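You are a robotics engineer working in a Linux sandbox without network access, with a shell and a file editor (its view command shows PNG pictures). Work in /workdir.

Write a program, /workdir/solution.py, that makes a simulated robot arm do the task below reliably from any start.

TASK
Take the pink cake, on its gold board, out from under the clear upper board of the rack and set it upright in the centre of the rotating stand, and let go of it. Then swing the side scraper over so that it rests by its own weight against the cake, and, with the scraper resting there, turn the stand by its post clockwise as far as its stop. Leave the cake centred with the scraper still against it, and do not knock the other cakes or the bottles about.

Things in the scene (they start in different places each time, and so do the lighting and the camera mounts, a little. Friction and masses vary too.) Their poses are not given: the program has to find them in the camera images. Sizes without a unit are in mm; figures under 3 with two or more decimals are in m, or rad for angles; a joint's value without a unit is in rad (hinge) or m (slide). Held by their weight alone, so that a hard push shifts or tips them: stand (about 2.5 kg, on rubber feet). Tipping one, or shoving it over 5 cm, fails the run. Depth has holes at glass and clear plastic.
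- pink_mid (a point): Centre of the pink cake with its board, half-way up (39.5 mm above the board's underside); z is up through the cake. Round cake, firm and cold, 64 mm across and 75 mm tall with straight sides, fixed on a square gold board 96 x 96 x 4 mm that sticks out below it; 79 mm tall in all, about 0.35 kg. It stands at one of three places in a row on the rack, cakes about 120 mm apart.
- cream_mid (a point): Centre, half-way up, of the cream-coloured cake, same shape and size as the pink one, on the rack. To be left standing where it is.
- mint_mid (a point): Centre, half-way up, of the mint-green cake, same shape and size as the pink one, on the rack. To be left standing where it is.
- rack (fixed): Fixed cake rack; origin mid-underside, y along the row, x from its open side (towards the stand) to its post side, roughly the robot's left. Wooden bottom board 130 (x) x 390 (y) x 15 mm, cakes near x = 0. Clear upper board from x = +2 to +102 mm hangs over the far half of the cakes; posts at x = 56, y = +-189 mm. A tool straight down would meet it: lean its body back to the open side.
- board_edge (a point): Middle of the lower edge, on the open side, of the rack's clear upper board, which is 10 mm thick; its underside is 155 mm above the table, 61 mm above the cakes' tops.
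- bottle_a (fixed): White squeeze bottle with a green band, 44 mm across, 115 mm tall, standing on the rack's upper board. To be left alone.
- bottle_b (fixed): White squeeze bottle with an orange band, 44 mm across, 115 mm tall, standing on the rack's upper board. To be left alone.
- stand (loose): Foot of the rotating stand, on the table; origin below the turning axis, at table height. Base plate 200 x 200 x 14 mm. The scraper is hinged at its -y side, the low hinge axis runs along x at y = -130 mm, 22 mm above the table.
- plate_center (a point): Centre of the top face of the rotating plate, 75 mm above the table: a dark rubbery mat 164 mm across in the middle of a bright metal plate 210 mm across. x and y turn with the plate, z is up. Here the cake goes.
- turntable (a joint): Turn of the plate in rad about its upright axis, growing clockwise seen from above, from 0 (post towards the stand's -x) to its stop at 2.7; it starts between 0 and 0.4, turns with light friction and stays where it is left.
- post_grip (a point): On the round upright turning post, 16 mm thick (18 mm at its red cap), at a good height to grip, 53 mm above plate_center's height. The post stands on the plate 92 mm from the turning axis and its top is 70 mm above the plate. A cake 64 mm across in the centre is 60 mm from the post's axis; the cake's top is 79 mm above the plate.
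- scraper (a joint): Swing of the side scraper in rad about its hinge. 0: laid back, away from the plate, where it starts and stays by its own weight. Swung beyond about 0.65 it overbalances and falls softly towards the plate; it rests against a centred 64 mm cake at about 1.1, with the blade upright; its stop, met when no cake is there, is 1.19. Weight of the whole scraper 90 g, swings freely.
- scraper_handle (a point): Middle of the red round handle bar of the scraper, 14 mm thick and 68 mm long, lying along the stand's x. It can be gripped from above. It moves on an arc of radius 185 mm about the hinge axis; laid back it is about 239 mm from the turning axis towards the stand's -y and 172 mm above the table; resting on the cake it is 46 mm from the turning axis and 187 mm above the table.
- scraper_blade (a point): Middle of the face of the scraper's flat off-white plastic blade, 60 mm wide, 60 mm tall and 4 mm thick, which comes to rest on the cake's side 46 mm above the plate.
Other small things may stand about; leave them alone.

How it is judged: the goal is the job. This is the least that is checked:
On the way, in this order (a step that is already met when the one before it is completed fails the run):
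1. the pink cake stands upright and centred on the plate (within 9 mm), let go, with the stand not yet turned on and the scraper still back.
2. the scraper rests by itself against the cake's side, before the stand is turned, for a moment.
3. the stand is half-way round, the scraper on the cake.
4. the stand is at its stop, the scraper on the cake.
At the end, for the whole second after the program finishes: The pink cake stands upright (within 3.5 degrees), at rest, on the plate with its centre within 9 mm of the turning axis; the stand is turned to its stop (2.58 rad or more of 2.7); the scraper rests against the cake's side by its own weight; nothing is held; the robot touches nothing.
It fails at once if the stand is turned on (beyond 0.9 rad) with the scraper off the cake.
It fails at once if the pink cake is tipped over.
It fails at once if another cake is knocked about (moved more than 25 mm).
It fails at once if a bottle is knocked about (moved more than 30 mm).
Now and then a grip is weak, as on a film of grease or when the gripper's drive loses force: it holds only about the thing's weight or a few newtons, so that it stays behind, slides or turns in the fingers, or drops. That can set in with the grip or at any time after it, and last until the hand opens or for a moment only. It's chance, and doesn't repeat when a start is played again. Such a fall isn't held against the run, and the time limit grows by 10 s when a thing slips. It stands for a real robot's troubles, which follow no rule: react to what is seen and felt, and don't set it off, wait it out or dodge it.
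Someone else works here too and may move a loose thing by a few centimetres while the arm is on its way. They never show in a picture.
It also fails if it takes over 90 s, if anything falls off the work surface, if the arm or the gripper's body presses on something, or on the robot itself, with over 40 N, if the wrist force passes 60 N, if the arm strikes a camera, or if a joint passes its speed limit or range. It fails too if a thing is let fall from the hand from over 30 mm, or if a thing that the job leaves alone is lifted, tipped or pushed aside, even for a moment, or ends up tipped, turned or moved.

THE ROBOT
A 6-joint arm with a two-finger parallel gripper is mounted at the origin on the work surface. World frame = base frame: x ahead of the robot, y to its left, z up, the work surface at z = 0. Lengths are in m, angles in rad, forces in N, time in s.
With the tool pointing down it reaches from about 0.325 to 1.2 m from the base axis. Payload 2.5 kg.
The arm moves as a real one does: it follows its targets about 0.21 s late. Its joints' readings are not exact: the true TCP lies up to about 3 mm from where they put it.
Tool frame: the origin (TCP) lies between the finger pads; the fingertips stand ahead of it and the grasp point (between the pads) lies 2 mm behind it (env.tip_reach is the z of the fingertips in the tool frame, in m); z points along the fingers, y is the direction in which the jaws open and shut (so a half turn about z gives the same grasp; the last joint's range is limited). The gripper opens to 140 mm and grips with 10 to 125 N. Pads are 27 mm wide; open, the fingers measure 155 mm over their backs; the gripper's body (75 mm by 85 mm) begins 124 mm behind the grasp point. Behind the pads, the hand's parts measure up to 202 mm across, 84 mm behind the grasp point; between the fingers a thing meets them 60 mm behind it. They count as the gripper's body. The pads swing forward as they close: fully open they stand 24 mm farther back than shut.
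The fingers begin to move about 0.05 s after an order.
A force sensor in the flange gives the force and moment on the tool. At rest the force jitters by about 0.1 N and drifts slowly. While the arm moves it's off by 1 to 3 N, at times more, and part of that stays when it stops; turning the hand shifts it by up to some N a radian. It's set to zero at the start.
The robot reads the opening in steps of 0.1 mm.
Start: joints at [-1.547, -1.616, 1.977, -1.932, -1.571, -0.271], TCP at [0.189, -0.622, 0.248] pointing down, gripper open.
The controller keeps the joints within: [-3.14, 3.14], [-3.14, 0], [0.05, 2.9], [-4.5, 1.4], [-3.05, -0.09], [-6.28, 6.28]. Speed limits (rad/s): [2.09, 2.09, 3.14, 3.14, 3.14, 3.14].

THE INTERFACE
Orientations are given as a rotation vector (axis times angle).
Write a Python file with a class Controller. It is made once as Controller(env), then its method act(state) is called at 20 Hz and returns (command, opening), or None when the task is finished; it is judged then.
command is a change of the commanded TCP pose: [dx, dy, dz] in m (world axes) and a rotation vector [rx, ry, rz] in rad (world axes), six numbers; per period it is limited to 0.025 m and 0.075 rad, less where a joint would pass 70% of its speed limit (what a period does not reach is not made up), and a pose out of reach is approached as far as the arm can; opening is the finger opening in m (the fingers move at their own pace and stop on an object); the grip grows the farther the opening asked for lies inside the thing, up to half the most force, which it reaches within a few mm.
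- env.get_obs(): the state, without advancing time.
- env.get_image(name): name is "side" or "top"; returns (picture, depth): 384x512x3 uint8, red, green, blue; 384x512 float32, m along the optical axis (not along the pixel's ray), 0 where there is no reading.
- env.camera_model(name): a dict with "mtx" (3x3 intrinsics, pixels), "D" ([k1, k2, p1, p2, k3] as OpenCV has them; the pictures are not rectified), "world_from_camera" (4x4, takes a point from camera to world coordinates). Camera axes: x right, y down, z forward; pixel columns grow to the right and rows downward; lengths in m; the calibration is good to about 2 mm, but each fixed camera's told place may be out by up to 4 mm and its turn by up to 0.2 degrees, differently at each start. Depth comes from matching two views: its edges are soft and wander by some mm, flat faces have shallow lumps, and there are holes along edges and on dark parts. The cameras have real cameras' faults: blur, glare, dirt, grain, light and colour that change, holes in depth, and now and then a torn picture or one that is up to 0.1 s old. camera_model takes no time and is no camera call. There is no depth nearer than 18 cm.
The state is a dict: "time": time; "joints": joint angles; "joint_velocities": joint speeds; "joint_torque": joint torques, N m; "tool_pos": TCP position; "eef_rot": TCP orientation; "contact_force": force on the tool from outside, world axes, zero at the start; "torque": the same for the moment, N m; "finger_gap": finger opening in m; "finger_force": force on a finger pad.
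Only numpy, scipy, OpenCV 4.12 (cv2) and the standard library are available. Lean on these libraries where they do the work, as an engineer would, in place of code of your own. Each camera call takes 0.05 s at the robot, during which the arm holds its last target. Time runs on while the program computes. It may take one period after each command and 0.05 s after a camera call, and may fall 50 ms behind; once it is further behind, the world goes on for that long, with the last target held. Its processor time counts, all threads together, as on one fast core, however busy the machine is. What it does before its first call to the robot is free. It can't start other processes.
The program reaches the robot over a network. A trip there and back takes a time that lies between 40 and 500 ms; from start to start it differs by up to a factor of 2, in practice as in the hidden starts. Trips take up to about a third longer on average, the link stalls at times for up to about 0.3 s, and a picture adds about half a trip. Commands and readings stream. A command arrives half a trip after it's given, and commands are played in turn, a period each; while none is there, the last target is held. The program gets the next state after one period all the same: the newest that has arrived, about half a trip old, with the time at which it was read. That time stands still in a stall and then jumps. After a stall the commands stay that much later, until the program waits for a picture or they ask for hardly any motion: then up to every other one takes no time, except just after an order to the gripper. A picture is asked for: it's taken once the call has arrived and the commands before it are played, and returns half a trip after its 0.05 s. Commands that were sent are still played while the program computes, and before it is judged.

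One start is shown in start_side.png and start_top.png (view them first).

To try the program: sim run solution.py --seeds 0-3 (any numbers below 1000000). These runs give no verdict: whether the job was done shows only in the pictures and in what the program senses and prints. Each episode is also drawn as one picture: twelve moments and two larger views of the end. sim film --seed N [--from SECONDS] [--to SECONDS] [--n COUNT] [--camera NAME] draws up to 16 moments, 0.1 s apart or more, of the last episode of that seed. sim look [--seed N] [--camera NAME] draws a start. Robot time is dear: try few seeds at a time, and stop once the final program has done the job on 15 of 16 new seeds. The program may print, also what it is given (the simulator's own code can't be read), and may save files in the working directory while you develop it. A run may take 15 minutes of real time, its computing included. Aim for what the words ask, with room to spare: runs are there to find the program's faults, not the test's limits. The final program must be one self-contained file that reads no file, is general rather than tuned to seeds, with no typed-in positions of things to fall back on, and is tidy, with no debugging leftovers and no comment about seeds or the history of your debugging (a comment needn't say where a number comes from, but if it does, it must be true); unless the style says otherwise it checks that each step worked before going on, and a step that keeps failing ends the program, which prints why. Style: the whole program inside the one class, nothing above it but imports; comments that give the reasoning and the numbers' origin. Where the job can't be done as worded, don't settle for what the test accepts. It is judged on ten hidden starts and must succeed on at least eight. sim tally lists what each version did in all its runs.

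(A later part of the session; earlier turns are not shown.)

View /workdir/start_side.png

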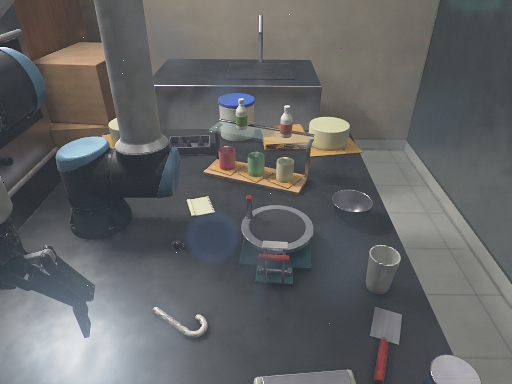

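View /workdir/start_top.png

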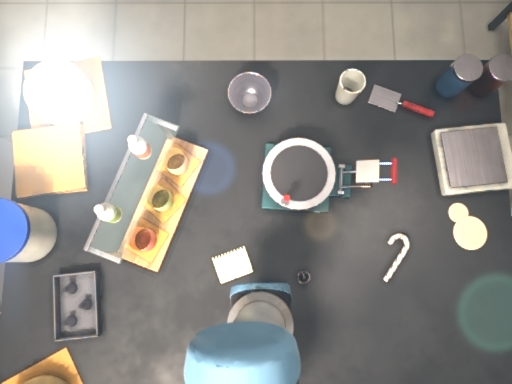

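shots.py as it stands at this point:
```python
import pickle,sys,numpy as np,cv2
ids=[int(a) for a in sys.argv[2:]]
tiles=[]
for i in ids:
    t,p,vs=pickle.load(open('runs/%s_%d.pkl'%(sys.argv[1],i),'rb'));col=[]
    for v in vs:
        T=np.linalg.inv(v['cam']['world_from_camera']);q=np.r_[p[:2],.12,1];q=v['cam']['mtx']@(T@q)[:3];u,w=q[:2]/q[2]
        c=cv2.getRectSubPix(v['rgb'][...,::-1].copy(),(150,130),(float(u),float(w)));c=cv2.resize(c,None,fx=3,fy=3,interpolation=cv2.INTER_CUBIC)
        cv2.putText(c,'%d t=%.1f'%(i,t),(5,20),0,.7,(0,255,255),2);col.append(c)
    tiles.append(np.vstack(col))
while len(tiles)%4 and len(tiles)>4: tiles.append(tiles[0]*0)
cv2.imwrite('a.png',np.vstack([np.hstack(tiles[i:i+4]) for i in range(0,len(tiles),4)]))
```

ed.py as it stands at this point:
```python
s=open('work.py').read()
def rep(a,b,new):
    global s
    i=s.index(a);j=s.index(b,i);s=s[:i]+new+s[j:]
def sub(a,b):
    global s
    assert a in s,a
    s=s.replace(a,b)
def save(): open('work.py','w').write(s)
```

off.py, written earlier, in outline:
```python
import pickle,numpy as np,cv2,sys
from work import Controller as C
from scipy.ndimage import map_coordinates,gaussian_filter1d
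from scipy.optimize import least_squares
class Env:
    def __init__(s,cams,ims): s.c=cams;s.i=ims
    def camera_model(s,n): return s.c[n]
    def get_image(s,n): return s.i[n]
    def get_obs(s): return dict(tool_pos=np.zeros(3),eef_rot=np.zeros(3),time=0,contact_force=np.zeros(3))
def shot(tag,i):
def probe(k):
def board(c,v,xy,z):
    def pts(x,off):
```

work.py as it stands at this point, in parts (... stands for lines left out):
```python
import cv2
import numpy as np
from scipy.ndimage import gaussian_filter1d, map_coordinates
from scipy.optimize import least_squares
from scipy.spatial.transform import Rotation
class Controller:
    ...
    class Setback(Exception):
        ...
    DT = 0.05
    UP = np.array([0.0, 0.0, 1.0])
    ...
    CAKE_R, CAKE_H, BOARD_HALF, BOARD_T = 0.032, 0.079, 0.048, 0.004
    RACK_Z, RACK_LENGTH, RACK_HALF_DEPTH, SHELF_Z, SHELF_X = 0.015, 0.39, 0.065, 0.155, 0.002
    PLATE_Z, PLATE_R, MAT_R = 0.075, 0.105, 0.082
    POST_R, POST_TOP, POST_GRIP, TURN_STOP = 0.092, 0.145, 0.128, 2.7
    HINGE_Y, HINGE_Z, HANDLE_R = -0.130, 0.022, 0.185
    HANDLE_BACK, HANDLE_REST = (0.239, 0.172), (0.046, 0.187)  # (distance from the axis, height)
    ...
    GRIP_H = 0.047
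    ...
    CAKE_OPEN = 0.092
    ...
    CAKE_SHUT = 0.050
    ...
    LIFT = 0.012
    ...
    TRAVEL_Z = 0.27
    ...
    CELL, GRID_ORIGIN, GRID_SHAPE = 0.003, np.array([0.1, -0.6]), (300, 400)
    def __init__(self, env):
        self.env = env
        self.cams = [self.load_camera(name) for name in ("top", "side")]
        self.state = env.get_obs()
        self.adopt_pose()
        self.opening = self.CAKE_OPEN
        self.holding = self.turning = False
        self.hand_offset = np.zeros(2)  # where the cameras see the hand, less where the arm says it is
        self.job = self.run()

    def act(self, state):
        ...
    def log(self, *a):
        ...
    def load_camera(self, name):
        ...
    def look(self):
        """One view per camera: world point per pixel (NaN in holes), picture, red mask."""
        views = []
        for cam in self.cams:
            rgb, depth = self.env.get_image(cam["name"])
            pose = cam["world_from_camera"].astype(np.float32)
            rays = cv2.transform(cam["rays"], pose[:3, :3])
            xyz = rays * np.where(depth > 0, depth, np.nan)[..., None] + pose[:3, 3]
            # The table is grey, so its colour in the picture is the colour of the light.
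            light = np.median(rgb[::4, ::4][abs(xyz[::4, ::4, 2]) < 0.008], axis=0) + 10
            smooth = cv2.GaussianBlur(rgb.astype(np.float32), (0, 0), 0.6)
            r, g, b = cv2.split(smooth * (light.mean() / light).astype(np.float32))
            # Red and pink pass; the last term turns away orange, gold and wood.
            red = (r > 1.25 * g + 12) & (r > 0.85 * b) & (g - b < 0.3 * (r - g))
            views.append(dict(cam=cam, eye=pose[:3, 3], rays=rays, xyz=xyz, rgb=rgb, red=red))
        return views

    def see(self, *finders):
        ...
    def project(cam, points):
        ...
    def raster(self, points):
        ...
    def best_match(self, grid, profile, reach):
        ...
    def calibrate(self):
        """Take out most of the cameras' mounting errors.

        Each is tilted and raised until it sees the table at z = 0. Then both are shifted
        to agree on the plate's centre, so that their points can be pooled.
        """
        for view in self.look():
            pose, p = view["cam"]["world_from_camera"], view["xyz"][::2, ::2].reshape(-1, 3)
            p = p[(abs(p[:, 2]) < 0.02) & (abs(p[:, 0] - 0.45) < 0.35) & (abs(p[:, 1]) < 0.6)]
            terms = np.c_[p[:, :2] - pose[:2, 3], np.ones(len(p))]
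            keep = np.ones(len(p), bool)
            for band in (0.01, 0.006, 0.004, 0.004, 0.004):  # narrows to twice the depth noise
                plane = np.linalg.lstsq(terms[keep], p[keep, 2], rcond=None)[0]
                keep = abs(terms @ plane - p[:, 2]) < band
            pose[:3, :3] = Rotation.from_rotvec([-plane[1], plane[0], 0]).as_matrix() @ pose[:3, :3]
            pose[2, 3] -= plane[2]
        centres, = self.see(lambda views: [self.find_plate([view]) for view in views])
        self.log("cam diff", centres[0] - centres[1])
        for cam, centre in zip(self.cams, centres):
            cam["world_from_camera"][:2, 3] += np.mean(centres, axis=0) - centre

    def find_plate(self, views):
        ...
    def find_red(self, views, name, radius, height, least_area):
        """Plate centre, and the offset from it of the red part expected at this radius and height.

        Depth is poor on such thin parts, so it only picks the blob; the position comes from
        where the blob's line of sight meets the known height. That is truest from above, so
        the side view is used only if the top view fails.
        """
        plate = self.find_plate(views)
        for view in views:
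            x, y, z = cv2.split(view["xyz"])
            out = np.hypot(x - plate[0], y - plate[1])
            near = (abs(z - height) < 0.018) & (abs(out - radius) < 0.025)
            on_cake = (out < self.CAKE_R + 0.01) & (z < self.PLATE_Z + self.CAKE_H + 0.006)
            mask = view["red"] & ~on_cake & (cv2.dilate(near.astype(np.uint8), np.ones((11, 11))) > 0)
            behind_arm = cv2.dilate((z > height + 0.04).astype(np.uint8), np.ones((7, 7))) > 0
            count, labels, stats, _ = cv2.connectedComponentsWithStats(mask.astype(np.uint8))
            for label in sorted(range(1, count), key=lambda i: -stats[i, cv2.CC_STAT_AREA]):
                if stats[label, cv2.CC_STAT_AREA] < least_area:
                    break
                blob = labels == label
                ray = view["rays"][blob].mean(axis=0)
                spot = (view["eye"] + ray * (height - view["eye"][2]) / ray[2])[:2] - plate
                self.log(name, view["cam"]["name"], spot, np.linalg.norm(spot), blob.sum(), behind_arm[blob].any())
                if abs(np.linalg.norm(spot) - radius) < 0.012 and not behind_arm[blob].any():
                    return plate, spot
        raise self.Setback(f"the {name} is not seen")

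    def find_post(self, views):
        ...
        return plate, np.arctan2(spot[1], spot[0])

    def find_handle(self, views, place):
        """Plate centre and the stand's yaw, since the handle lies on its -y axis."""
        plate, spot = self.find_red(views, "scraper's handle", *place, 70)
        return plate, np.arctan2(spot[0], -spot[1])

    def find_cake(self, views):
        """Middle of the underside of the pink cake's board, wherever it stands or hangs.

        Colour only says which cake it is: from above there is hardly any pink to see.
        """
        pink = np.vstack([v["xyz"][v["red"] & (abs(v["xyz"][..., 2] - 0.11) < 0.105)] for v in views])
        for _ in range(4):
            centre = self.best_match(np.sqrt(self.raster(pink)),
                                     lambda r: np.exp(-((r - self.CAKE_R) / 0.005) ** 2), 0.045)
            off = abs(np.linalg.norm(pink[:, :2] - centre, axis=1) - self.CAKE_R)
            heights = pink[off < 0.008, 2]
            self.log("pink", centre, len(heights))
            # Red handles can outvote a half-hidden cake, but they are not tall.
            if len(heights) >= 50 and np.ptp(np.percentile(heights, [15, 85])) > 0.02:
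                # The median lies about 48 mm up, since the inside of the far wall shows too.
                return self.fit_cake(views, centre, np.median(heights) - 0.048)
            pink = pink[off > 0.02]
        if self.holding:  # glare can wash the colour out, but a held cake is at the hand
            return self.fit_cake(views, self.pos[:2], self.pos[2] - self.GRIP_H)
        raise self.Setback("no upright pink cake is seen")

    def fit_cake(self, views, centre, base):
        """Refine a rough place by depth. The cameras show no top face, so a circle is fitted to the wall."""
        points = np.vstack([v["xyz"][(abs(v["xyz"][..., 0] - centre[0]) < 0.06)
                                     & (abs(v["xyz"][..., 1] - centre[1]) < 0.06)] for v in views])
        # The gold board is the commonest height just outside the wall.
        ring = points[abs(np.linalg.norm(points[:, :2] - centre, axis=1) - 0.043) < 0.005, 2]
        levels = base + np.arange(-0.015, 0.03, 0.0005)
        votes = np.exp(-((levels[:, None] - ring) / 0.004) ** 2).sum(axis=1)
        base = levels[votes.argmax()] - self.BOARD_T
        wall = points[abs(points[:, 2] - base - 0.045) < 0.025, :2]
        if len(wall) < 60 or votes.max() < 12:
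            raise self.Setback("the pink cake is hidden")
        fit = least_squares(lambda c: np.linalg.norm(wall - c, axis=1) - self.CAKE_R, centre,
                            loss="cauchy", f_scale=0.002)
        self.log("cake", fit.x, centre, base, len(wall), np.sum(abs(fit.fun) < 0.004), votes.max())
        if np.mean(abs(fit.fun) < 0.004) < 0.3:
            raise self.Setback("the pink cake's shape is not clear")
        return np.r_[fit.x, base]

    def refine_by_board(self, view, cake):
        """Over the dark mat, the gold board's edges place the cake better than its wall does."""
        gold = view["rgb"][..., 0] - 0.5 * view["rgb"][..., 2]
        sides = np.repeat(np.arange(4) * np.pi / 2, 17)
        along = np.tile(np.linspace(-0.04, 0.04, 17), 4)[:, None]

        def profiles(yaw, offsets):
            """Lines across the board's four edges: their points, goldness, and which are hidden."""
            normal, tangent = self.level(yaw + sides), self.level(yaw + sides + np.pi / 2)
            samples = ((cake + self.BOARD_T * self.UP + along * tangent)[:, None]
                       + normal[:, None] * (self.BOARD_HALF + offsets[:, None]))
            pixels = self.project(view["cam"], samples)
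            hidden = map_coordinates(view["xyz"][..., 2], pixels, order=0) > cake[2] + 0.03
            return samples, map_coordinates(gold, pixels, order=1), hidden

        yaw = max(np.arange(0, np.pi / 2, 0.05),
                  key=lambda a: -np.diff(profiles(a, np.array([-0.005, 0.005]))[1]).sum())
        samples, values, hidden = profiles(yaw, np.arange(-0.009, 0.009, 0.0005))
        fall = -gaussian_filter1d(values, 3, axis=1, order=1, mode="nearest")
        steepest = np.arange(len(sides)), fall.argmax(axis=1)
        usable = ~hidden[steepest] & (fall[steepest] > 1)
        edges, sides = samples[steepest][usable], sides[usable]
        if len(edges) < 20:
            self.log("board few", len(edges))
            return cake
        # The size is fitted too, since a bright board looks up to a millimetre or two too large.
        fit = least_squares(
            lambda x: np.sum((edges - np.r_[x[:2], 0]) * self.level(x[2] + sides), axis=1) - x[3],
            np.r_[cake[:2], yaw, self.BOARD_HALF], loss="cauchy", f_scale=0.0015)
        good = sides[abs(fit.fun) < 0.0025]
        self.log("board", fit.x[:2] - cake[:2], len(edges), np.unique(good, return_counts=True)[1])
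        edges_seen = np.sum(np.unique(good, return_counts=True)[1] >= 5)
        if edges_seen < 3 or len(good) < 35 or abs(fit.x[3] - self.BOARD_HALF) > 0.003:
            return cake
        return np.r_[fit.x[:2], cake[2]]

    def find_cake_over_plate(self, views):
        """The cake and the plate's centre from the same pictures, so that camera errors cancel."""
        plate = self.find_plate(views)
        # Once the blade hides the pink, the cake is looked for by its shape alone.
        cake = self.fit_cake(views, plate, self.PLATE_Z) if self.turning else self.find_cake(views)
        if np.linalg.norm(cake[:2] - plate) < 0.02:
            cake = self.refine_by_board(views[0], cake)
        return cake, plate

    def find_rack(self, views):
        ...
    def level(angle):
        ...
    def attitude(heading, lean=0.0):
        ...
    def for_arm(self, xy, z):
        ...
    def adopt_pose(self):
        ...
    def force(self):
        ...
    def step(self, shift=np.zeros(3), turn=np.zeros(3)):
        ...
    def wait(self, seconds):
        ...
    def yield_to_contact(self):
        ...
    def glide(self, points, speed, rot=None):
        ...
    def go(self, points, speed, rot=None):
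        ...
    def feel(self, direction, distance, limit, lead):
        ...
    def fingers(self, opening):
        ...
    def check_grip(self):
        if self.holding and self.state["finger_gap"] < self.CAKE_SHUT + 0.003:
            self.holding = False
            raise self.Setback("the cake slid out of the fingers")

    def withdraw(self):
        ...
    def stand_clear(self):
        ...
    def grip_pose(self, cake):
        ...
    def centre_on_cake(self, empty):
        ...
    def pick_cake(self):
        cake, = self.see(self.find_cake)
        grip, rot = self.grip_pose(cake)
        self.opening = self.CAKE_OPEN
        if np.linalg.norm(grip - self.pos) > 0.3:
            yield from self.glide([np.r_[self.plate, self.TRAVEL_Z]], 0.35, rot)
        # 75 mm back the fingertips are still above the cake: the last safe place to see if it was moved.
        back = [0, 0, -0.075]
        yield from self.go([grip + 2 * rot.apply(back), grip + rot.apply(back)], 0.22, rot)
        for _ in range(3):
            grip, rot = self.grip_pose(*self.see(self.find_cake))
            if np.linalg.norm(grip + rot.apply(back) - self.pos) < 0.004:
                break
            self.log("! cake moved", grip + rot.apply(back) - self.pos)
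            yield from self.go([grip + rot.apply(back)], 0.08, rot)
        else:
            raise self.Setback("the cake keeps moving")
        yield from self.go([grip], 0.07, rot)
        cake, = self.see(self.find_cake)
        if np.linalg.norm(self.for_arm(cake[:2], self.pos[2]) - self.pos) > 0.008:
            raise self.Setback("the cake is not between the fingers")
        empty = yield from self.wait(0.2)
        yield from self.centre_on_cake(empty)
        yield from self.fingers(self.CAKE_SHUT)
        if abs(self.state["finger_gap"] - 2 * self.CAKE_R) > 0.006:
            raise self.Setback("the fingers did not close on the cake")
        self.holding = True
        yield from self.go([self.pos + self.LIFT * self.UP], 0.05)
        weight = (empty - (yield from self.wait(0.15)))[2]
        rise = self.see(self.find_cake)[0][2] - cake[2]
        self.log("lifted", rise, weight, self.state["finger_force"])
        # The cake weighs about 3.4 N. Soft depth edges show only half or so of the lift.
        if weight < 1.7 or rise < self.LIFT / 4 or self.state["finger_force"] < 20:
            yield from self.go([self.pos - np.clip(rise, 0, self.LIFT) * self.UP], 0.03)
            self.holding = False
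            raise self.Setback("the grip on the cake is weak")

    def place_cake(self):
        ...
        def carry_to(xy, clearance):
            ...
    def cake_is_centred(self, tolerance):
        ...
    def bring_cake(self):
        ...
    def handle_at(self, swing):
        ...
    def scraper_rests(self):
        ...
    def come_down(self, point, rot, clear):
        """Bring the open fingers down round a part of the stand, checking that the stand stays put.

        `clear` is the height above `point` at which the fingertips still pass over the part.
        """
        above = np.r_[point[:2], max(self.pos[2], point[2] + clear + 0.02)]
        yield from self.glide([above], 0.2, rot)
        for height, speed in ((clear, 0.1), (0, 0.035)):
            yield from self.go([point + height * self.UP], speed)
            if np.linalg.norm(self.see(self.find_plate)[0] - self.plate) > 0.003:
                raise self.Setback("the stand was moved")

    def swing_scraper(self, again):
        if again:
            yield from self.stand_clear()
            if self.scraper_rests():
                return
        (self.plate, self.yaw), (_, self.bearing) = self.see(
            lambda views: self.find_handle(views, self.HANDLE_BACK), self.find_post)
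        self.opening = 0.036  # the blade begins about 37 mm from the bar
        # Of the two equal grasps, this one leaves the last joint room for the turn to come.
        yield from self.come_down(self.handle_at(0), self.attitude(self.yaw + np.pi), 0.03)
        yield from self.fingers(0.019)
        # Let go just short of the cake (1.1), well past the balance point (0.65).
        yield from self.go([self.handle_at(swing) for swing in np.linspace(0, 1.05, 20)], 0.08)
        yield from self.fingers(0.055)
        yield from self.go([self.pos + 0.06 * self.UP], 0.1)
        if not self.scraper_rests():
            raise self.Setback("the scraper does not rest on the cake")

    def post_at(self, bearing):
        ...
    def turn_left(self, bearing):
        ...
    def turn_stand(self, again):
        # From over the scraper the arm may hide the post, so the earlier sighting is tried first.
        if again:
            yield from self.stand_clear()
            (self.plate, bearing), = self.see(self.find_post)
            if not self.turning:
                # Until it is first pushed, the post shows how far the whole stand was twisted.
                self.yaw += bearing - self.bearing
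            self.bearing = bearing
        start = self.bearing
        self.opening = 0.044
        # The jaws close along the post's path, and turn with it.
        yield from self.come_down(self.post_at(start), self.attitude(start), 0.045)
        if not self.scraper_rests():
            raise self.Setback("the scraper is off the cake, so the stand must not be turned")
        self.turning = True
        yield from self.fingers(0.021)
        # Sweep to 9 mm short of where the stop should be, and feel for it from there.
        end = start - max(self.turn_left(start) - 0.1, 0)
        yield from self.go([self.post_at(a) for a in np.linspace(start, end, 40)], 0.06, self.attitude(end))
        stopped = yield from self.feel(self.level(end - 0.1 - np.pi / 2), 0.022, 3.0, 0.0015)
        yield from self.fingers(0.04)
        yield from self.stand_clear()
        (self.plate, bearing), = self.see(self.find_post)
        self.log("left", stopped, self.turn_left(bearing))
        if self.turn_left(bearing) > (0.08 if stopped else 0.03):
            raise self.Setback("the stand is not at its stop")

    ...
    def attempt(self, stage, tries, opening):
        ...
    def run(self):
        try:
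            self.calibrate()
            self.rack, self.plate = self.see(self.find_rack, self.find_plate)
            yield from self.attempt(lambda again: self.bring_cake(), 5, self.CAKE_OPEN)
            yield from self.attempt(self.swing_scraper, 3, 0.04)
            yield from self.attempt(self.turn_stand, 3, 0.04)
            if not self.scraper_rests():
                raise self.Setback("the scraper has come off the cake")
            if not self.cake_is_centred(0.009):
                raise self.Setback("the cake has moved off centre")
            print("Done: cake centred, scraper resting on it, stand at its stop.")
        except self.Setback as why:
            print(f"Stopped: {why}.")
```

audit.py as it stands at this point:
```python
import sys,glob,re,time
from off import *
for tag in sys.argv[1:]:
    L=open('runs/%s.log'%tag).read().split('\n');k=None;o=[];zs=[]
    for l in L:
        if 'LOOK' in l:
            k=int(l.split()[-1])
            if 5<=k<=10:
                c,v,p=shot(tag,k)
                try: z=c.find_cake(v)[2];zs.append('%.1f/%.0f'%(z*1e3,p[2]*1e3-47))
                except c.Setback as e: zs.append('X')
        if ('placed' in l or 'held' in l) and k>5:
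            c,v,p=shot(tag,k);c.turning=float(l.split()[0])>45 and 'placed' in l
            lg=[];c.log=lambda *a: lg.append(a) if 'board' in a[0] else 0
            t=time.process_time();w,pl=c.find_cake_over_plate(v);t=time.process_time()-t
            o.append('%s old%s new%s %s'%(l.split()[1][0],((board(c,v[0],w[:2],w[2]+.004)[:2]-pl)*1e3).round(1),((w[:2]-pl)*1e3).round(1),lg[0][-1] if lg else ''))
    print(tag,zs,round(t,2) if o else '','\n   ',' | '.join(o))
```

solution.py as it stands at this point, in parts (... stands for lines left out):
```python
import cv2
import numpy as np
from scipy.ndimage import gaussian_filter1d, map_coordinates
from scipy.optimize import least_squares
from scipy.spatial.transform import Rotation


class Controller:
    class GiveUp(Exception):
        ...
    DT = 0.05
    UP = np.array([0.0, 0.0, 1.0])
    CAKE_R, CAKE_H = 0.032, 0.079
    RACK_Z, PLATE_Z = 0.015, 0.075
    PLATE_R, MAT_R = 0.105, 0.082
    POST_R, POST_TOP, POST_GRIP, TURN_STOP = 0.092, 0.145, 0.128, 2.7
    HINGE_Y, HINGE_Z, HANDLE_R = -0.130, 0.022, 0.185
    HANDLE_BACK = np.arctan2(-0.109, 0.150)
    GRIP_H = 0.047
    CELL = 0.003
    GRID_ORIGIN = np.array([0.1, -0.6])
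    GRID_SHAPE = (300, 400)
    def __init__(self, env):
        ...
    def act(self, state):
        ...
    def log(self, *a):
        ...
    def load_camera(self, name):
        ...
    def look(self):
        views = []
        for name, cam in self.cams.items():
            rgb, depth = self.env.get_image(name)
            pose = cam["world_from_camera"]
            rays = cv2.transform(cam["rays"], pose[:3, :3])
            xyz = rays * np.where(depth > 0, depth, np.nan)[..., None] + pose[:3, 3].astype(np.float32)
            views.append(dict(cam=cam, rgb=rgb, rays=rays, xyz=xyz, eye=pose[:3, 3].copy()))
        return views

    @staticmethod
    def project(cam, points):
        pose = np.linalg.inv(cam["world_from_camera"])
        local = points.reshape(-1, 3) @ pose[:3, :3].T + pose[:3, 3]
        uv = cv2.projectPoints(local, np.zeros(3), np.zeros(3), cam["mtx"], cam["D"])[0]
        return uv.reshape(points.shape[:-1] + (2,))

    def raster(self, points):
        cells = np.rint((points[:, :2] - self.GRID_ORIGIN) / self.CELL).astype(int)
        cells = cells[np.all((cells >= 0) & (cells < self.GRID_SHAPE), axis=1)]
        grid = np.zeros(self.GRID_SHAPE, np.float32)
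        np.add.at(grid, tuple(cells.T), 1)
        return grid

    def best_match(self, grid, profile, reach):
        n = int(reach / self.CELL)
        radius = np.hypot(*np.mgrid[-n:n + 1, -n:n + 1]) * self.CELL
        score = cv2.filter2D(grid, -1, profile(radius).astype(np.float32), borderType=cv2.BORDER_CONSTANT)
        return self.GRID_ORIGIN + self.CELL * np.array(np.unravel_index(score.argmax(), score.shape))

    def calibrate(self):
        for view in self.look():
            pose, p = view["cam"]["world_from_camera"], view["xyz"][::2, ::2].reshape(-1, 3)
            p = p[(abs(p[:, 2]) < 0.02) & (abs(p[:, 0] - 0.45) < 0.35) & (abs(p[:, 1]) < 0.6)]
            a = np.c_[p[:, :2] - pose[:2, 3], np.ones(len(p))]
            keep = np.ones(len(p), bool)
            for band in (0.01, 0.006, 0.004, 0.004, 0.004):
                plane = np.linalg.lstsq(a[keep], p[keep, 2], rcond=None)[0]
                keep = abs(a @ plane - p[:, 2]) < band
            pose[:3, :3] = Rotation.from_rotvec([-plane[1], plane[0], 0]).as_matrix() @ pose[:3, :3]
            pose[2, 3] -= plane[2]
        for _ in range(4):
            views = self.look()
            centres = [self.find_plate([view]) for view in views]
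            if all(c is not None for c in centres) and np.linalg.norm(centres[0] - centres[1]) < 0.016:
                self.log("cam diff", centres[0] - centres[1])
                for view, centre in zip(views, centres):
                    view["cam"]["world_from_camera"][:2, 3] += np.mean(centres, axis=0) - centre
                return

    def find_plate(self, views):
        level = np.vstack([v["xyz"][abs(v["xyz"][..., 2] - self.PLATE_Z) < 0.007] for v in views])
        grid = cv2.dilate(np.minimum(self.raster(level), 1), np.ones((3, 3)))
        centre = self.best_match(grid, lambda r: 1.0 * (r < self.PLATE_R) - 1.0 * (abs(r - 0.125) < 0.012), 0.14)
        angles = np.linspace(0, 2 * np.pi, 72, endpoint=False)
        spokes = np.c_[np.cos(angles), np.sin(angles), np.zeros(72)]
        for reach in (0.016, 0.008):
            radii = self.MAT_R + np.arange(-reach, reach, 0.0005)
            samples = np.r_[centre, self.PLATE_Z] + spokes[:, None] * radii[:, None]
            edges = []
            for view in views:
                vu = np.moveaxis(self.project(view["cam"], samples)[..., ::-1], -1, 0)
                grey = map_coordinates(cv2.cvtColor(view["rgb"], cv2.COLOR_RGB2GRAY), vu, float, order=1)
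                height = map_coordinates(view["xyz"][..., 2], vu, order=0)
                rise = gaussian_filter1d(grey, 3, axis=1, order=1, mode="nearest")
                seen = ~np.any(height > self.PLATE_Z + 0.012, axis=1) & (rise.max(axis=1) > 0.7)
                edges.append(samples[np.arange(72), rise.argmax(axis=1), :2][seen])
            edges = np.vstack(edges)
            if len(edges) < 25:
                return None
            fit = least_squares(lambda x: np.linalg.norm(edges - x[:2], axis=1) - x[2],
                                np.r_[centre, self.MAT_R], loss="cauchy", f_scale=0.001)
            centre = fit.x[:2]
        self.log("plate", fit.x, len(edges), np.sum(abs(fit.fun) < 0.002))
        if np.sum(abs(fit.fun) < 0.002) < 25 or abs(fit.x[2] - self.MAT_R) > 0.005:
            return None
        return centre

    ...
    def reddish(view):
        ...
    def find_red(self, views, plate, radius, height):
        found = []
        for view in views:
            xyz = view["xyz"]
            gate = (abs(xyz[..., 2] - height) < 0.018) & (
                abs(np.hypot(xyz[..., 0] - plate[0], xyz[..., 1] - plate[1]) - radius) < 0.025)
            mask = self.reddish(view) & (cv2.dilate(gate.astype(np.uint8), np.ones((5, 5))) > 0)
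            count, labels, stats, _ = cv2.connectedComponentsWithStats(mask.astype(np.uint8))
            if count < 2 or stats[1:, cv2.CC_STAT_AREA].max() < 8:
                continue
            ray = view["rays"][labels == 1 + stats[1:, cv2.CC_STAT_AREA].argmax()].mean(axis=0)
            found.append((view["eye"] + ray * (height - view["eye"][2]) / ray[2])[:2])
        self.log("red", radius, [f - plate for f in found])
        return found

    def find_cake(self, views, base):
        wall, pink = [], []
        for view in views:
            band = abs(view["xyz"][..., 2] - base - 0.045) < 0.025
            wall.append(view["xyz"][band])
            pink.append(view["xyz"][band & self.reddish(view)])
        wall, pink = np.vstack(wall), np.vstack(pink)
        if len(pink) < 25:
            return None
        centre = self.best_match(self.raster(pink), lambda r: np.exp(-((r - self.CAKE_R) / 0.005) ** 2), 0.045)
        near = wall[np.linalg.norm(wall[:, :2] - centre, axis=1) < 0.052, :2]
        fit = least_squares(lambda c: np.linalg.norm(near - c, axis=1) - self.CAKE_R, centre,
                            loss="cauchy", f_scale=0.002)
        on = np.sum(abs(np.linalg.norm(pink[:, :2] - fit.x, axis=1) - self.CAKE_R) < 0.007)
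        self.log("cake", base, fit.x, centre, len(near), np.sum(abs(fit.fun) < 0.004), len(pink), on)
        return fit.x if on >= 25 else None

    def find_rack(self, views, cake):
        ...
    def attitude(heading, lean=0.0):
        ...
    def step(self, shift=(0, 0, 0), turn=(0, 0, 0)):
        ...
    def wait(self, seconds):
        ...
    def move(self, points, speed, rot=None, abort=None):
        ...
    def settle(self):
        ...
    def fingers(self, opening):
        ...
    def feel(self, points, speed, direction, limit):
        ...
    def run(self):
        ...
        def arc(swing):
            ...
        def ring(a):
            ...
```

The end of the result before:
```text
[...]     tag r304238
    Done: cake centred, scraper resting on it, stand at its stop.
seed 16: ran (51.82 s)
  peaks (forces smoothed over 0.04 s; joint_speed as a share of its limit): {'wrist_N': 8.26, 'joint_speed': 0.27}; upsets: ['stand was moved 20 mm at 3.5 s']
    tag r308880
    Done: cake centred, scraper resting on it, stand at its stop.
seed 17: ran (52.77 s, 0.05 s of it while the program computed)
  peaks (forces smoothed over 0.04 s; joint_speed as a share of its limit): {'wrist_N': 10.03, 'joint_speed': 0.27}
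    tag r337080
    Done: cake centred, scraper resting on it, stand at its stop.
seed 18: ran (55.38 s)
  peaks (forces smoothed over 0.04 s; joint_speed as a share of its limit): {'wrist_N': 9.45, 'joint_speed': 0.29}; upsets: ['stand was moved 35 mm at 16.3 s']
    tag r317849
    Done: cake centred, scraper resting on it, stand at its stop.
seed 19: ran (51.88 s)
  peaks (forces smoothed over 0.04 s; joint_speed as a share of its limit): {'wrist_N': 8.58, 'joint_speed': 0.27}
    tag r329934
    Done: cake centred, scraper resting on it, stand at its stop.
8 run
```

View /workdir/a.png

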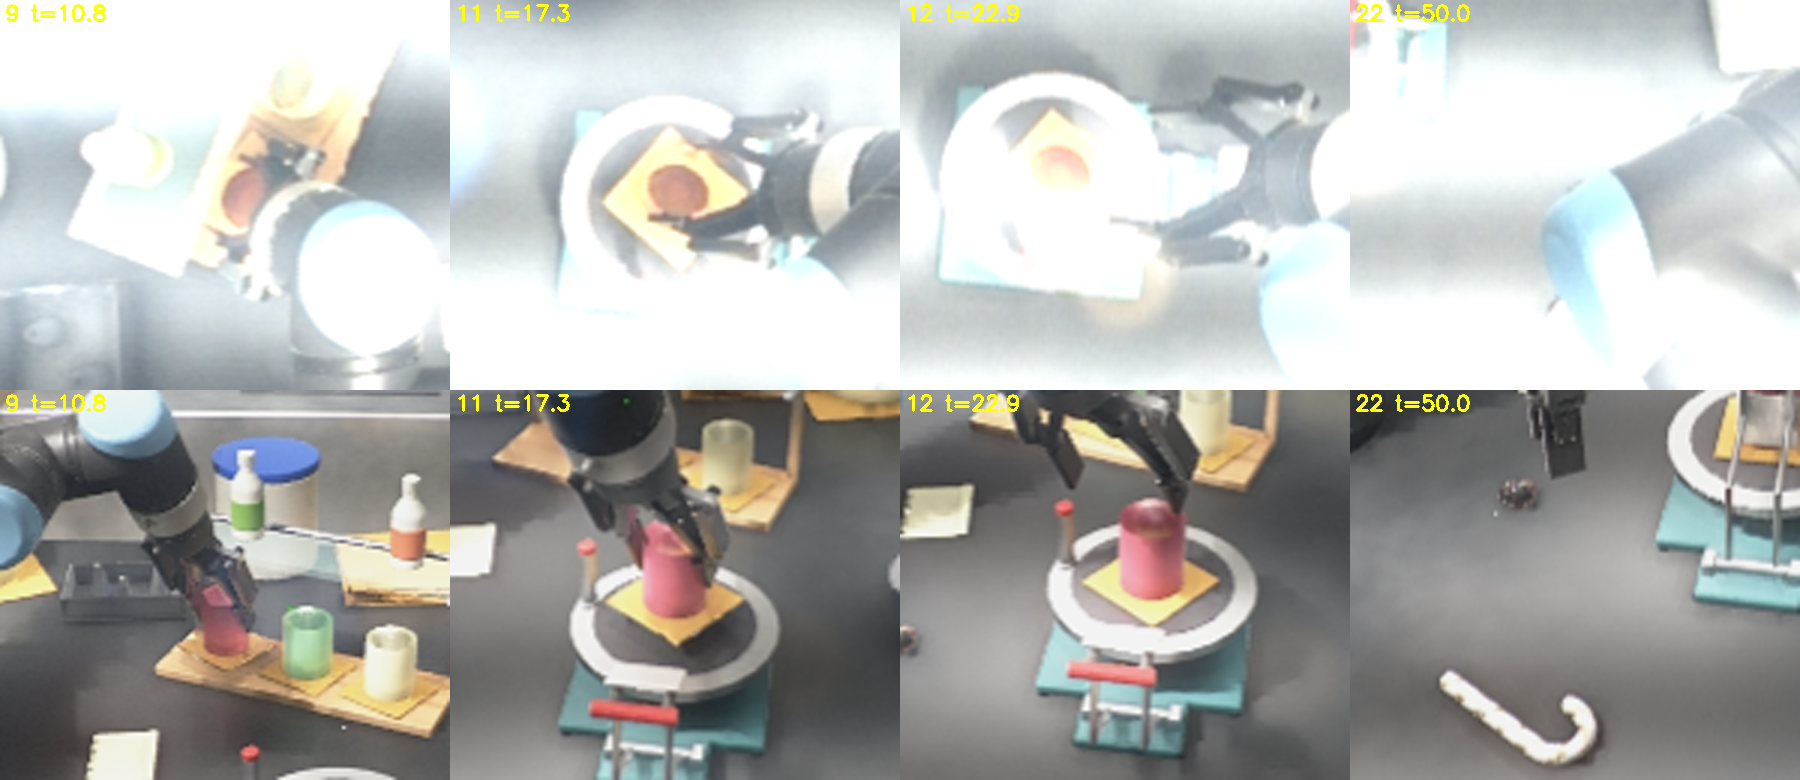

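```bash
cd /workdir; awk '$1<24' runs/r333003.log | cut -c1-120 | head -90; python3 shots.py r333003 2 10 11 12
```

View /workdir/a.png

```text
0.00 LOOK 0
0.00 LOOK 1
0.00 plate [ 0.5223 -0.1162  0.0815] 69 69
0.00 plate [ 0.5232 -0.1206  0.0806] 60 59
0.00 cam diff [-0.0009  0.0044]
0.00 LOOK 2
0.00 pink [0.631 0.279] 377
0.00 cake [0.6313 0.2788] [0.631 0.279] 0.0145 561 453 174.2207
0.00 rack 0.1162 0.3935 [0.2918 0.9565]
0.00 plate [ 0.5227 -0.1184  0.0812] 131 126
0.00 LOOK 3
0.00 plate [ 0.5227 -0.1184  0.0812] 129 124
0.00 pink [0.631 0.279] 375
0.00 cake [0.6301 0.2791] [0.631 0.279] 0.0144 560 444 176.8784
0.00 placed [ 0.1074  0.3975 -0.0606]
0.00 LOOK 4
0.00 pink [0.631 0.279] 374
0.00 cake [0.6308 0.279 ] [0.631 0.279] 0.0142 574 458 169.3337
6.10 at [0.6196 0.2421 0.1255] [-0.1813 -1.5692  2.3009 -2.3707 -1.0348  1.7043]
6.10 LOOK 5
6.10 pink [0.631 0.279] 328
6.10 cake [0.6306 0.2794] [0.631 0.279] 0.0141 529 388 104.3551
8.03 at [0.6306 0.2794 0.0611] [-0.112  -1.4312  2.3233 -2.572  -1.0409  1.7845]
8.03 LOOK 6
8.03 pink [0.631 0.279] 311
8.03 cake [0.6312 0.2788] [0.631 0.279] 0.0147 520 348 63.4070
9.30 centre 3.0650 0.0028 1.3026
9.70 at [0.6279 0.2803 0.0611] [-0.1103 -1.4314  2.3266 -2.5762 -1.0411  1.7865]
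10.00 gap 0.0619 63.1109
10.70 at [0.6279 0.2803 0.0731] [-0.11   -1.4517  2.3211 -2.55   -1.0414  1.7869]
10.90 LOOK 7
10.90 pink [0.631 0.279] 298
10.90 cake [0.6305 0.2796] [0.631 0.279] 0.0248 449 332 72.5363
10.90 lifted 0.0101 4.6523 64.4614
10.90 LOOK 8
10.90 pink [0.631 0.279] 297
10.90 cake [0.6307 0.2792] [0.631 0.279] 0.0230 462 338 61.4308
10.90 plate [ 0.5053 -0.1452  0.0815] 116 114
10.90 post top [-0.089   0.0186] 0.0909 49 False
13.81 at [0.5414 0.0419 0.1501] [-0.6032 -1.7642  2.3525 -1.9795 -1.0589  1.2168]
13.81 LOOK 9
13.81 pink [0.541 0.039] 469
13.81 cake [0.5446 0.041 ] [0.541 0.039] 0.1012 587 433 137.5246
13.81 plate [ 0.5052 -0.1454  0.0809] 67 64
13.81 gate [ 0.0032 -0.0009 -0.049 ]
16.13 at [ 0.502  -0.1445  0.149 ] [-0.9289 -1.6939  2.2593 -1.7953 -1.1435  0.8635]
16.13 LOOK 10
16.13 plate [ 0.5053 -0.1451  0.0812] 92 92
16.13 pink [ 0.799 -0.507] 330
16.13 pink [ 0.478 -0.354] 117
16.13 pink [ 0.505 -0.147] 117
16.13 pink [ 0.811 -0.477] 79
16.13 cake [ 0.5051 -0.1455] [ 0.502  -0.1445] 0.0990 750 573 233.2066
16.13 board [-0.0001 -0.0003] 54 [17 17  7 11]
16.13 held [ 0.0029 -0.0012 -0.05  ] [-0.0004 -0.0007]
17.31 at [ 0.5027 -0.1427  0.133 ] [-0.9275 -1.6768  2.2755 -1.8289 -1.1431  0.8648]
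19.66 touch 0.0092 [-0.1878 -0.5429  3.5099]
20.16 gap 0.0920 0.0000
21.81 at [ 0.4842 -0.2032  0.23  ] [-1.02   -1.728   2.1193 -1.5842 -1.1754  0.7703]
21.81 LOOK 11
21.81 plate [ 0.5054 -0.1454  0.0813] 116 115
21.81 pink [ 0.805 -0.495] 320
21.81 pink [ 0.508 -0.144] 139
21.81 pink [ 0.481 -0.354] 118
21.81 pink [ 0.445 -0.117] 62
21.81 cake [ 0.4516 -0.1373] [ 0.445 -0.117] 0.0714 415 93 194.4661
21.81 ! see the pink cake's shape is not clear
21.81 LOOK 12
21.81 plate [ 0.5053 -0.1453  0.0813] 115 114
21.81 pink [ 0.802 -0.501] 336
21.81 pink [ 0.508 -0.144] 154
21.81 pink [ 0.478 -0.357] 123
21.81 pink [ 0.445 -0.117] 63
21.81 cake [ 0.4497 -0.1331] [ 0.445 -0.117] 0.0716 434 106 158.9949
21.81 ! see the pink cake's shape is not clear
21.81 LOOK 13
21.81 plate [ 0.5053 -0.1453  0.0813] 115 115
21.81 pink [ 0.805 -0.492] 316
21.81 pink [ 0.508 -0.144] 137
21.81 pink [ 0.481 -0.357] 124
21.81 pink [ 0.445 -0.117] 61
21.81 cake [ 0.4501 -0.1322] [ 0.445 -0.117] 0.0719 438 103 186.1879
21.81 ! see the pink cake's shape is not clear
21.81 ! setback the pink cake's shape is not clear
22.73 gap 0.0920 0.0000
23.07 at [ 0.4842 -0.2032  0.23  ] [-1.0202 -1.7281  2.119  -1.5838 -1.1754  0.7702]
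23.07 LOOK 14
23.07 plate [ 0.5053 -0.1453  0.0813] 115 115
23.07 pink [ 0.802 -0.501] 329
23.07 pink [ 0.508 -0.144] 139
```

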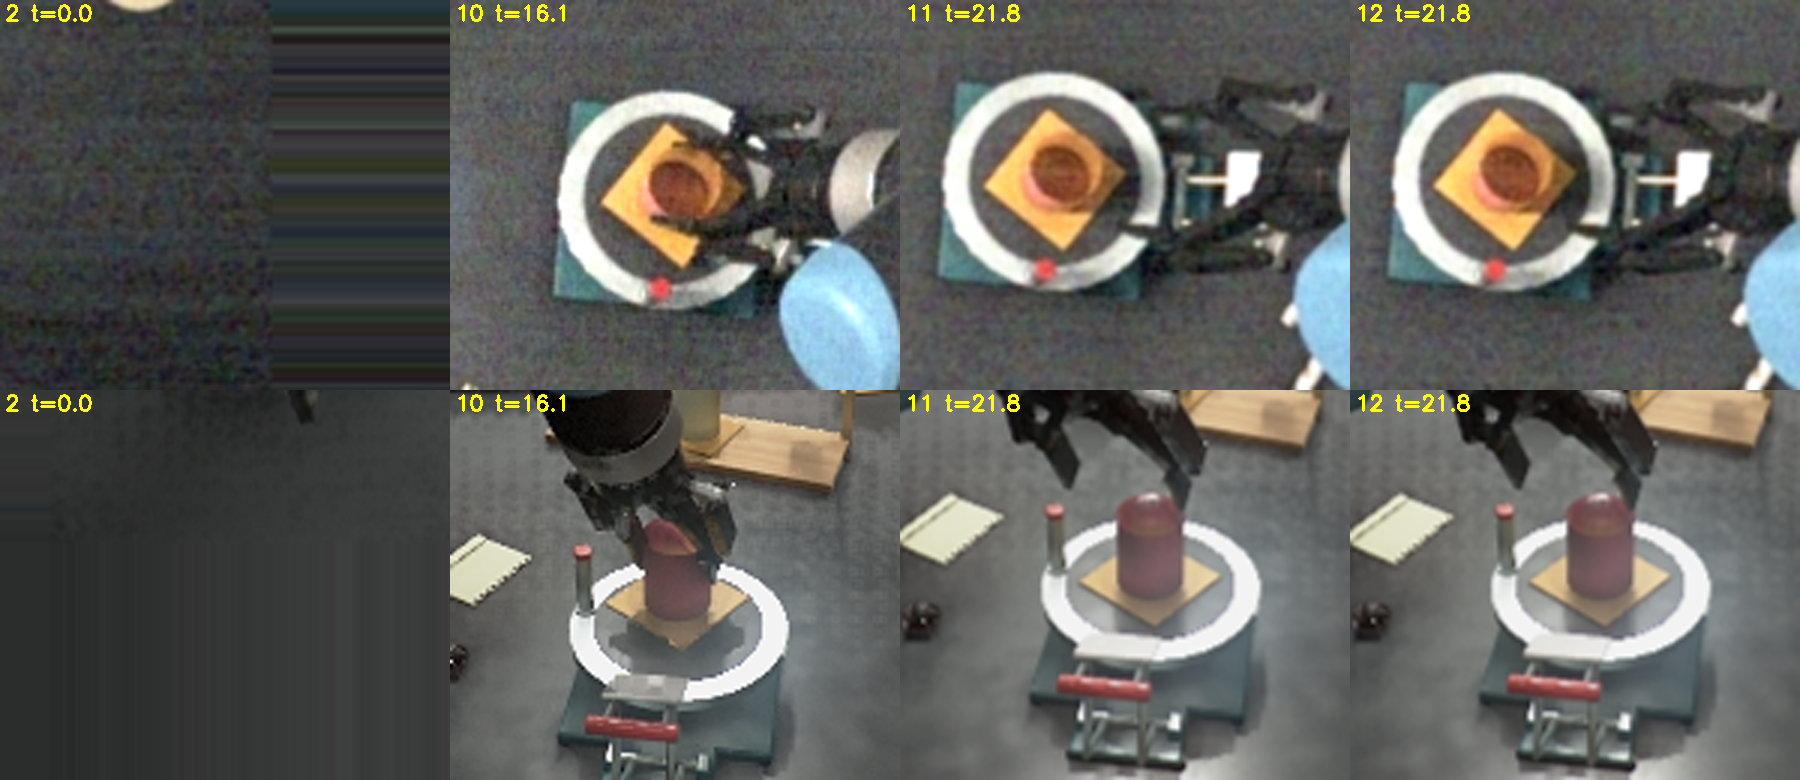

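```bash
cd /workdir; python3 - <<'E'
from ed import *
rep("            # Red and pink pass","            views.append",'''            # About 0.4 on red and pink, less in glare, and below 0 on gold, wood, cream and mint.
            red = (r - g - np.maximum(g - b, 0)) / (r + g + 20)
''')
sub("picture, red mask","picture, redness")
sub('''    def raster(self, points):
        """Number of points in each cell of the plan-view grid."""
        cells = np.rint((points[:, :2] - self.GRID_ORIGIN) / self.CELL).astype(int)
        cells = cells[np.all((cells >= 0) & (cells < self.GRID_SHAPE), axis=1)]
        grid = np.zeros(self.GRID_SHAPE, np.float32)
        np.add.at(grid, tuple(cells.T), 1)
        return grid
''','''    def raster(self, points, weights=None):
        """Number (or weight) of the points in each cell of the plan-view grid."""
        edges = [o + self.CELL * (np.arange(n + 1) - 0.5) for o, n in zip(self.GRID_ORIGIN, self.GRID_SHAPE)]
        return np.histogram2d(points[:, 0], points[:, 1], edges, weights=weights)[0].astype(np.float32)
''')
rep("        centres, = self.see(lambda","        self.log(\"cam diff\"",'''        centres = []
        for view in self.look():
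            try:
                centres.append(self.find_plate([view]))
            except self.Setback:  # whited out by glare
                centres.append(self.plate_by_depth([view]))
''')
rep("    def find_plate","        spokes =",'''    def plate_by_depth(self, views):
        """Middle of the plate-sized disc at the plate's height."""
        level = np.vstack([v["xyz"][abs(v["xyz"][..., 2] - self.PLATE_Z) < 0.007] for v in views])
        grid = cv2.morphologyEx(np.minimum(self.raster(level), 1), cv2.MORPH_CLOSE, np.ones((3, 3)))
        centre = self.best_match(grid, lambda r: 1.0 * (r < self.PLATE_R) - (abs(r - 0.125) < 0.012), 0.14)
        cells = self.GRID_ORIGIN + self.CELL * np.argwhere(grid)
        cells = cells[np.linalg.norm(cells - centre, axis=1) < self.PLATE_R + 0.008]
        if len(cells) < 300:
            raise self.Setback("the plate is not in sight")
        return np.array(cv2.minEnclosingCircle(cells.astype(np.float32))[0])

    def find_plate(self, views):
        """The turning axis: roughly from depth, then finely from the edge of mat and metal."""
        centre = self.plate_by_depth(views)
''')
sub("        for view in views:\n            x, y, z","        for least_red, view in product((0.15, 0.06), views):  # the second level is for glare\n            x, y, z")
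sub('mask = view["red"] & ~on_cake & (cv2.dilate(near.astype(np.uint8), np.ones((11, 11))) > 0)','''near = cv2.dilate(near.astype(np.uint8), np.ones((11, 11))) > 0
            mask = (view["red"] > least_red) & near & ~on_cake''')
sub("import cv2\n","from itertools import product\n\nimport cv2\n")
rep("    def find_cake(self","    def refine_by_board",'''    def find_cake(self, views):
        """Middle of the underside of the pink cake's board.

        It is followed by its shape from where it should be. Colour, which glare can wash out,
        is needed only to pick it out at first and to find it again after a fall.
        """
        if self.holding:
            self.cake = self.pos - self.GRIP_H * self.UP
        if self.cake is not None:
            try:
                self.cake = self.fit_cake(views, self.cake)
                return self.cake
            except self.Setback:
                self.log("! by colour")
        xyz, red = (np.concatenate([v[key] for v in views]) for key in ("xyz", "red"))
        # These heights hold the wall of a standing cake, but neither the mat nor the red handles.
        z = xyz[..., 2]
        pink = (red > 0.03) & (z > 0.03) & (z < 0.125) & (abs(z - self.PLATE_Z) > 0.008)
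        centre = self.match_wall(xyz[pink], red[pink])
        heights = z[pink][np.linalg.norm(xyz[pink][:, :2] - centre, axis=1) < self.CAKE_R + 0.008]
        self.log("pink", centre, len(heights))
        if len(heights) < 30:
            raise self.Setback("the pink cake is not seen")
        self.cake = self.fit_cake(views, np.r_[centre, self.PLATE_Z if np.median(heights) > 0.09 else self.RACK_Z])
        return self.cake

    def match_wall(self, points, weights=None):
        return self.best_match(np.sqrt(self.raster(points, weights)),
                               lambda r: np.exp(-((r - self.CAKE_R) / 0.005) ** 2), 0.045)

    def fit_cake(self, views, guess):
        """The cake within a few cm of a guess. The cameras show no top face, so a circle is fitted to its wall."""
        points = np.vstack([v["xyz"][np.hypot(v["xyz"][..., 0] - guess[0], v["xyz"][..., 1] - guess[1]) < 0.085]
                            for v in views])
        centre = self.match_wall(points[abs(points[:, 2] - guess[2] - 0.042) < 0.018])
        out = np.linalg.norm(points[:, :2] - centre, axis=1)
        # The gold board is the commonest height just outside the wall; in the hand it may have slid down.
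        levels = guess[2] + np.arange(-0.04, 0.025, 0.0005)
        votes = np.exp(-((levels[:, None] - points[abs(out - 0.043) < 0.005, 2]) / 0.004) ** 2).sum(axis=1)
        base = levels[votes.argmax()] - self.BOARD_T
        wall = points[(abs(points[:, 2] - base - 0.045) < 0.025) & (out < 0.055), :2]
        if len(wall) < 60 or votes.max() < 12:
            raise self.Setback("no upright pink cake is seen")
        fit = least_squares(lambda c: np.linalg.norm(wall - c, axis=1) - self.CAKE_R, centre,
                            loss="cauchy", f_scale=0.002)
        on_circle = wall[abs(fit.fun) < 0.004] - fit.x
        sectors = np.histogram(np.arctan2(on_circle[:, 1], on_circle[:, 0]), 12, (-np.pi, np.pi))[0]
        self.log("cake", fit.x, centre, base, len(wall), len(on_circle) / len(wall), np.sum(sectors >= 3), votes.max())
        if len(on_circle) < 0.4 * len(wall) or np.sum(sectors >= 3) < 6 or np.linalg.norm(fit.x - guess[:2]) > 0.06:
            raise self.Setback("no upright pink cake is seen")
        return np.r_[fit.x, base]

''')
rep("        # Once the blade hides","        if np.linalg.norm(cake[:2] - plate) < 0.02",'''        cake = self.find_cake(views)
''')
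sub("        self.hand_offset = np.zeros(2)","        self.cake = None  # where it was last seen or put\n        self.hand_offset = np.zeros(2)")
sub('''        self.holding = False
        yield from self.fingers(self.CAKE_OPEN)''','''        self.holding, self.cake = False, np.r_[self.plate, self.PLATE_Z]
        yield from self.fingers(self.CAKE_OPEN)''')
sub('''        if not self.scraper_rests():
            raise self.Setback("the scraper is off the cake, so the stand must not be turned")
''','')
sub('''            (self.plate, bearing), = self.see(self.find_post)
            if not self.turning:''','''            if not self.scraper_rests():
                raise self.Setback("the scraper is off the cake, so the stand must not be turned")
            (self.plate, bearing), = self.see(self.find_post)
            if not self.turning:''')
sub('''            if np.linalg.norm(self.see(self.find_plate)[0] - self.plate) > 0.003:
                raise self.Setback("the stand was moved")
''','''            try:
                shift = self.find_plate(self.look()) - self.plate
            except self.Setback:
                continue  # the arm hides it from above and glare may from the side; the force is still watched
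            if np.linalg.norm(shift) > 0.003:
                raise self.Setback("the stand was moved")
''')
sub('''            if not self.cake_is_centred(0.009):''','''            self.cake = np.r_[self.plate, self.PLATE_Z]
            if not self.cake_is_centred(0.009):''')
save()
E
cat > replay.py <<'E'
import sys,glob,re,time,os
from off import *
tags=sys.argv[1:] or sorted({os.path.basename(f).split('_')[0] for f in glob.glob('runs/*_0.pkl')})
for tag in tags:
    L=open('runs/%s.log'%tag).read().split('\n');n=len(glob.glob('runs/%s_*.pkl'%tag))
    c,v,p=shot(tag,2);o=[tag]
    def f(fn,*a):
        try: return fn(*a)
        except c.Setback as e: return None
    for w in v:
        a=f(c.find_plate,[w]);o.append('X' if a is None else str(((c.plate_by_depth([w])-a)*1e3).round(1)))
    q=[];lg=lambda *a:q.append(a) if a[0]=='cake' else 0
    c.log=lg;k0=c.find_cake(v);o.append(str(k0));bad=[];mins=[1,12,999];hs=[];ps=[];fp=0
    for i in range(3,n):
        c,v,p=shot(tag,i);c.log=lg
        blk=L[[j for j,l in enumerate(L) if l.endswith('LOOK %d'%i)][0]:]
        blk=blk[1:];blk=blk[:next((j for j,l in enumerate(blk) if 'LOOK' in l),99)]
        m=[l for l in blk if ' cake [' in l]
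        if m:
            x=np.array(re.findall(r'\[(.*?)\]',m[-1])[0].split(),float);z=float(m[-1].split(']')[2].split()[0])
            c.cake=np.r_[x+[.02,-.02],z+.01];r=f(c.fit_cake,v,c.cake)
            if r is None or np.linalg.norm(r[:2]-x)>.003 or abs(r[2]-z)>.006: bad.append((i,r if r is None else (r-np.r_[x,z]).round(3).tolist()))
            else: mins=np.minimum(mins,q[-1][-3:])
            if np.linalg.norm(x-k0[:2])>.15: fp+= f(c.fit_cake,v,k0) is not None
            if abs(z-.075)<.005 and float(m[-1].split()[0])<35:
                c.cake=None;r=f(c.find_cake,v)
                if r is None or np.linalg.norm(r[:2]-x)>.003: bad.append((i,'colour'))
                fp+= f(c.fit_cake,v,np.r_[x,.015]+[.1,.15,0]) is not None
        if any('handle' in l for l in blk):
            back=float(re.findall(r'\] (\S+)',[l for l in blk if 'handle' in l][-1])[0])>.2
            hs.append(''.join('-' if f(c.find_handle,vv,c.HANDLE_BACK if back else c.HANDLE_REST) is None else 'o' for vv in (v,v[:1],v[1:])))
        if any(' post ' in l for l in blk):
            r=[f(c.find_post,vv) for vv in (v,v[:1],v[1:])];ps.append('/'.join('-' if a is None else '%.2f'%a[1] for a in r))
    print(*o,'bad',bad,'min',mins,'fp',fp,'\n     ',*hs,*ps)
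E
python3 replay.py
```

```text
r297665 [1.3 0.8] [-3.5 -5.2] [0.3902 0.3553 0.0135] bad [] min [ 0.5473 12.     39.2706] fp 0 
      o-o o-o o-o ooo 2.94/2.94/2.95 2.95/2.95/2.95 0.46/0.46/0.44
r300205 [-2.4 -1.7] [ 5.1 -3.1] [0.635  0.2574 0.014 ] bad [] min [ 0.6565 12.     63.1858] fp 0 
      o-o o-o o-o o-o oo- 3.04/-/3.03 2.97/2.97/3.00 2.99/-/3.01 0.40/0.40/0.39 0.40/0.40/0.40 0.40/0.39/0.41
r304238 [ 1.  -1.9] [ 3.9 -4.5] [0.5079 0.3195 0.0135] bad [] min [ 0.5668 11.     53.0414] fp 0 
      o-o o-o o-o ooo 3.13/3.12/3.14 3.13/3.13/3.13 0.54/0.53/0.52
r305970 [ 1.3 -1.1] [-5.7 -2.6] [0.3693 0.3437 0.0135] bad [(8, [0.001, 0.0, 0.01])] min [ 0.5343 11.     53.0006] fp 0 
      o-o o-o o-o o-o 2.84/-/2.84 2.86/-/2.86 0.34/-/0.33
r307017 [-0.5 -1. ] [-1.9 -4.4] [0.6359 0.2736 0.014 ] bad [] min [ 0.5425 12.     60.5454] fp 0 
      o-o o-o o-o ooo -3.06/-3.07/-3.05 -3.04/-3.04/-3.03 0.57/0.56/0.56
r307580 [-0.5 -1.4] [-2.6 -0.5] [0.4897 0.2912 0.014 ] bad [(7, [0.0, -0.0, 0.006]), (8, [0.001, -0.0, 0.011])] min [ 0.6068 12.     77.304 ] fp 0 
      o-o o-o o-o oo- 2.98/2.98/3.04 2.98/2.98/3.04 2.97/2.97/3.04 0.32/0.32/-
r308798 [-0.7 -0.2] [-3.2 -2.6] [0.5115 0.314  0.0145] bad [] min [ 0.6389 11.     52.8998] fp 0 
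      o-o o-o o-o oo- -3.05/-3.05/-2.95 -3.05/-3.05/-2.95 -3.05/-3.05/-2.94 0.56/0.56/-
r308880 [ 0.1 -0.7] [-0.6 -3.5] [0.6197 0.2625 0.015 ] bad [] min [ 0.5805 12.     61.4176] fp 0 
      o-o o-o o-o ooo 2.97/-/2.97 2.96/2.96/2.96 0.50/0.49/0.50
r317450 [-1.8 -0.3] [-3.  -4.3] [0.6008 0.2854 0.0145] bad [] min [ 0.5282 12.     59.4953] fp 0 
      o-o o-o o-o ooo 3.02/3.02/3.04 3.02/3.02/3.04 0.42/0.41/0.42
r317849 [ 1.1 -1.8] [ 2.3 -3.8] [0.3816 0.3555 0.015 ] bad [] min [ 0.5757 11.     48.0315] fp 0 
      o-o o-o o-o o-o 2.95/2.94/2.95 -3.04/-/-3.04 0.53/-/0.53
r328389 [-1.2 -0.3] [-0.8 -4.1] [0.491  0.3192 0.0145] bad [(3, [0.0, 0.0, 0.008]), (5, [0.0, 0.0, 0.008]), (6, [-0.0, 0.0, 0.006]), (7, [0.0, -0.0, 0.007])] min [ 0.5489 11.     56.2324] fp 0 
      o-o o-o o-o ooo 2.98/2.98/3.01 2.99/2.99/3.00 0.48/0.48/0.46
r329366 [ 1.5 -0.7] [-6.  -1.7] [0.5145 0.2948 0.015 ] bad [] min [ 0.5557 12.     51.3832] fp 0 
      o-o o-o o-o ooo 2.64/2.64/2.64 2.63/2.63/- 0.31/0.31/0.26
r329934 [-0.1 -1.7] [ 2.4 -5.9] [0.6081 0.2802 0.014 ] bad [] min [ 0.5451 12.     53.4466] fp 0 
      o-o o-o o-o ooo 2.85/2.84/2.86 2.84/2.84/2.85 0.40/0.40/0.39
r333003 [ 0.2 -1.6] [-2.6 -4.5] [0.6313 0.2788 0.0145] bad [(11, [0.055, -0.008, 0.004]), (11, 'colour'), (12, [0.057, -0.011, 0.004]), (12, 'colour'), (13, [0.056, -0.013, 0.004]), (13, 'colour'), (17, None), (17, 'colour'), (18, [0.056, -0.012, 0.004]), (18, 'colour'), (31, [0.057, -0.01, 0.003]), (36, [0.056, -0.01, 0.005])] min [ 0.7053 11.     61.4411] fp 0 
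      2.94/2.94/2.97 2.94/2.93/2.94
r334644 [-1.8 -0.4] [ 7.1 -1.1] [0.5204 0.2874 0.015 ] bad [] min [ 0.5281 11.     56.0506] fp 0 
      o-o o-o o-o ooo 3.13/3.13/-3.13 3.13/3.13/3.13 0.49/0.49/0.50
r336557 [-1.6 -2.2] [ 2.1 -5.3] [0.5041 0.2965 0.0155] bad [] min [ 0.6609 11.     48.6083] fp 0 
      o-o o-o o-o oo- 2.84/2.84/2.87 2.84/2.84/2.85 2.85/-/2.86 0.35/0.35/0.33
r337080 [-0.8 -1.2] [-1.3 -5.3] [0.396  0.3172 0.014 ] bad [] min [ 0.6135 12.     52.4989] fp 0 
      o-o o-o o-o ooo 2.75/2.75/2.77 2.76/2.76/2.80 0.40/0.40/0.40
```

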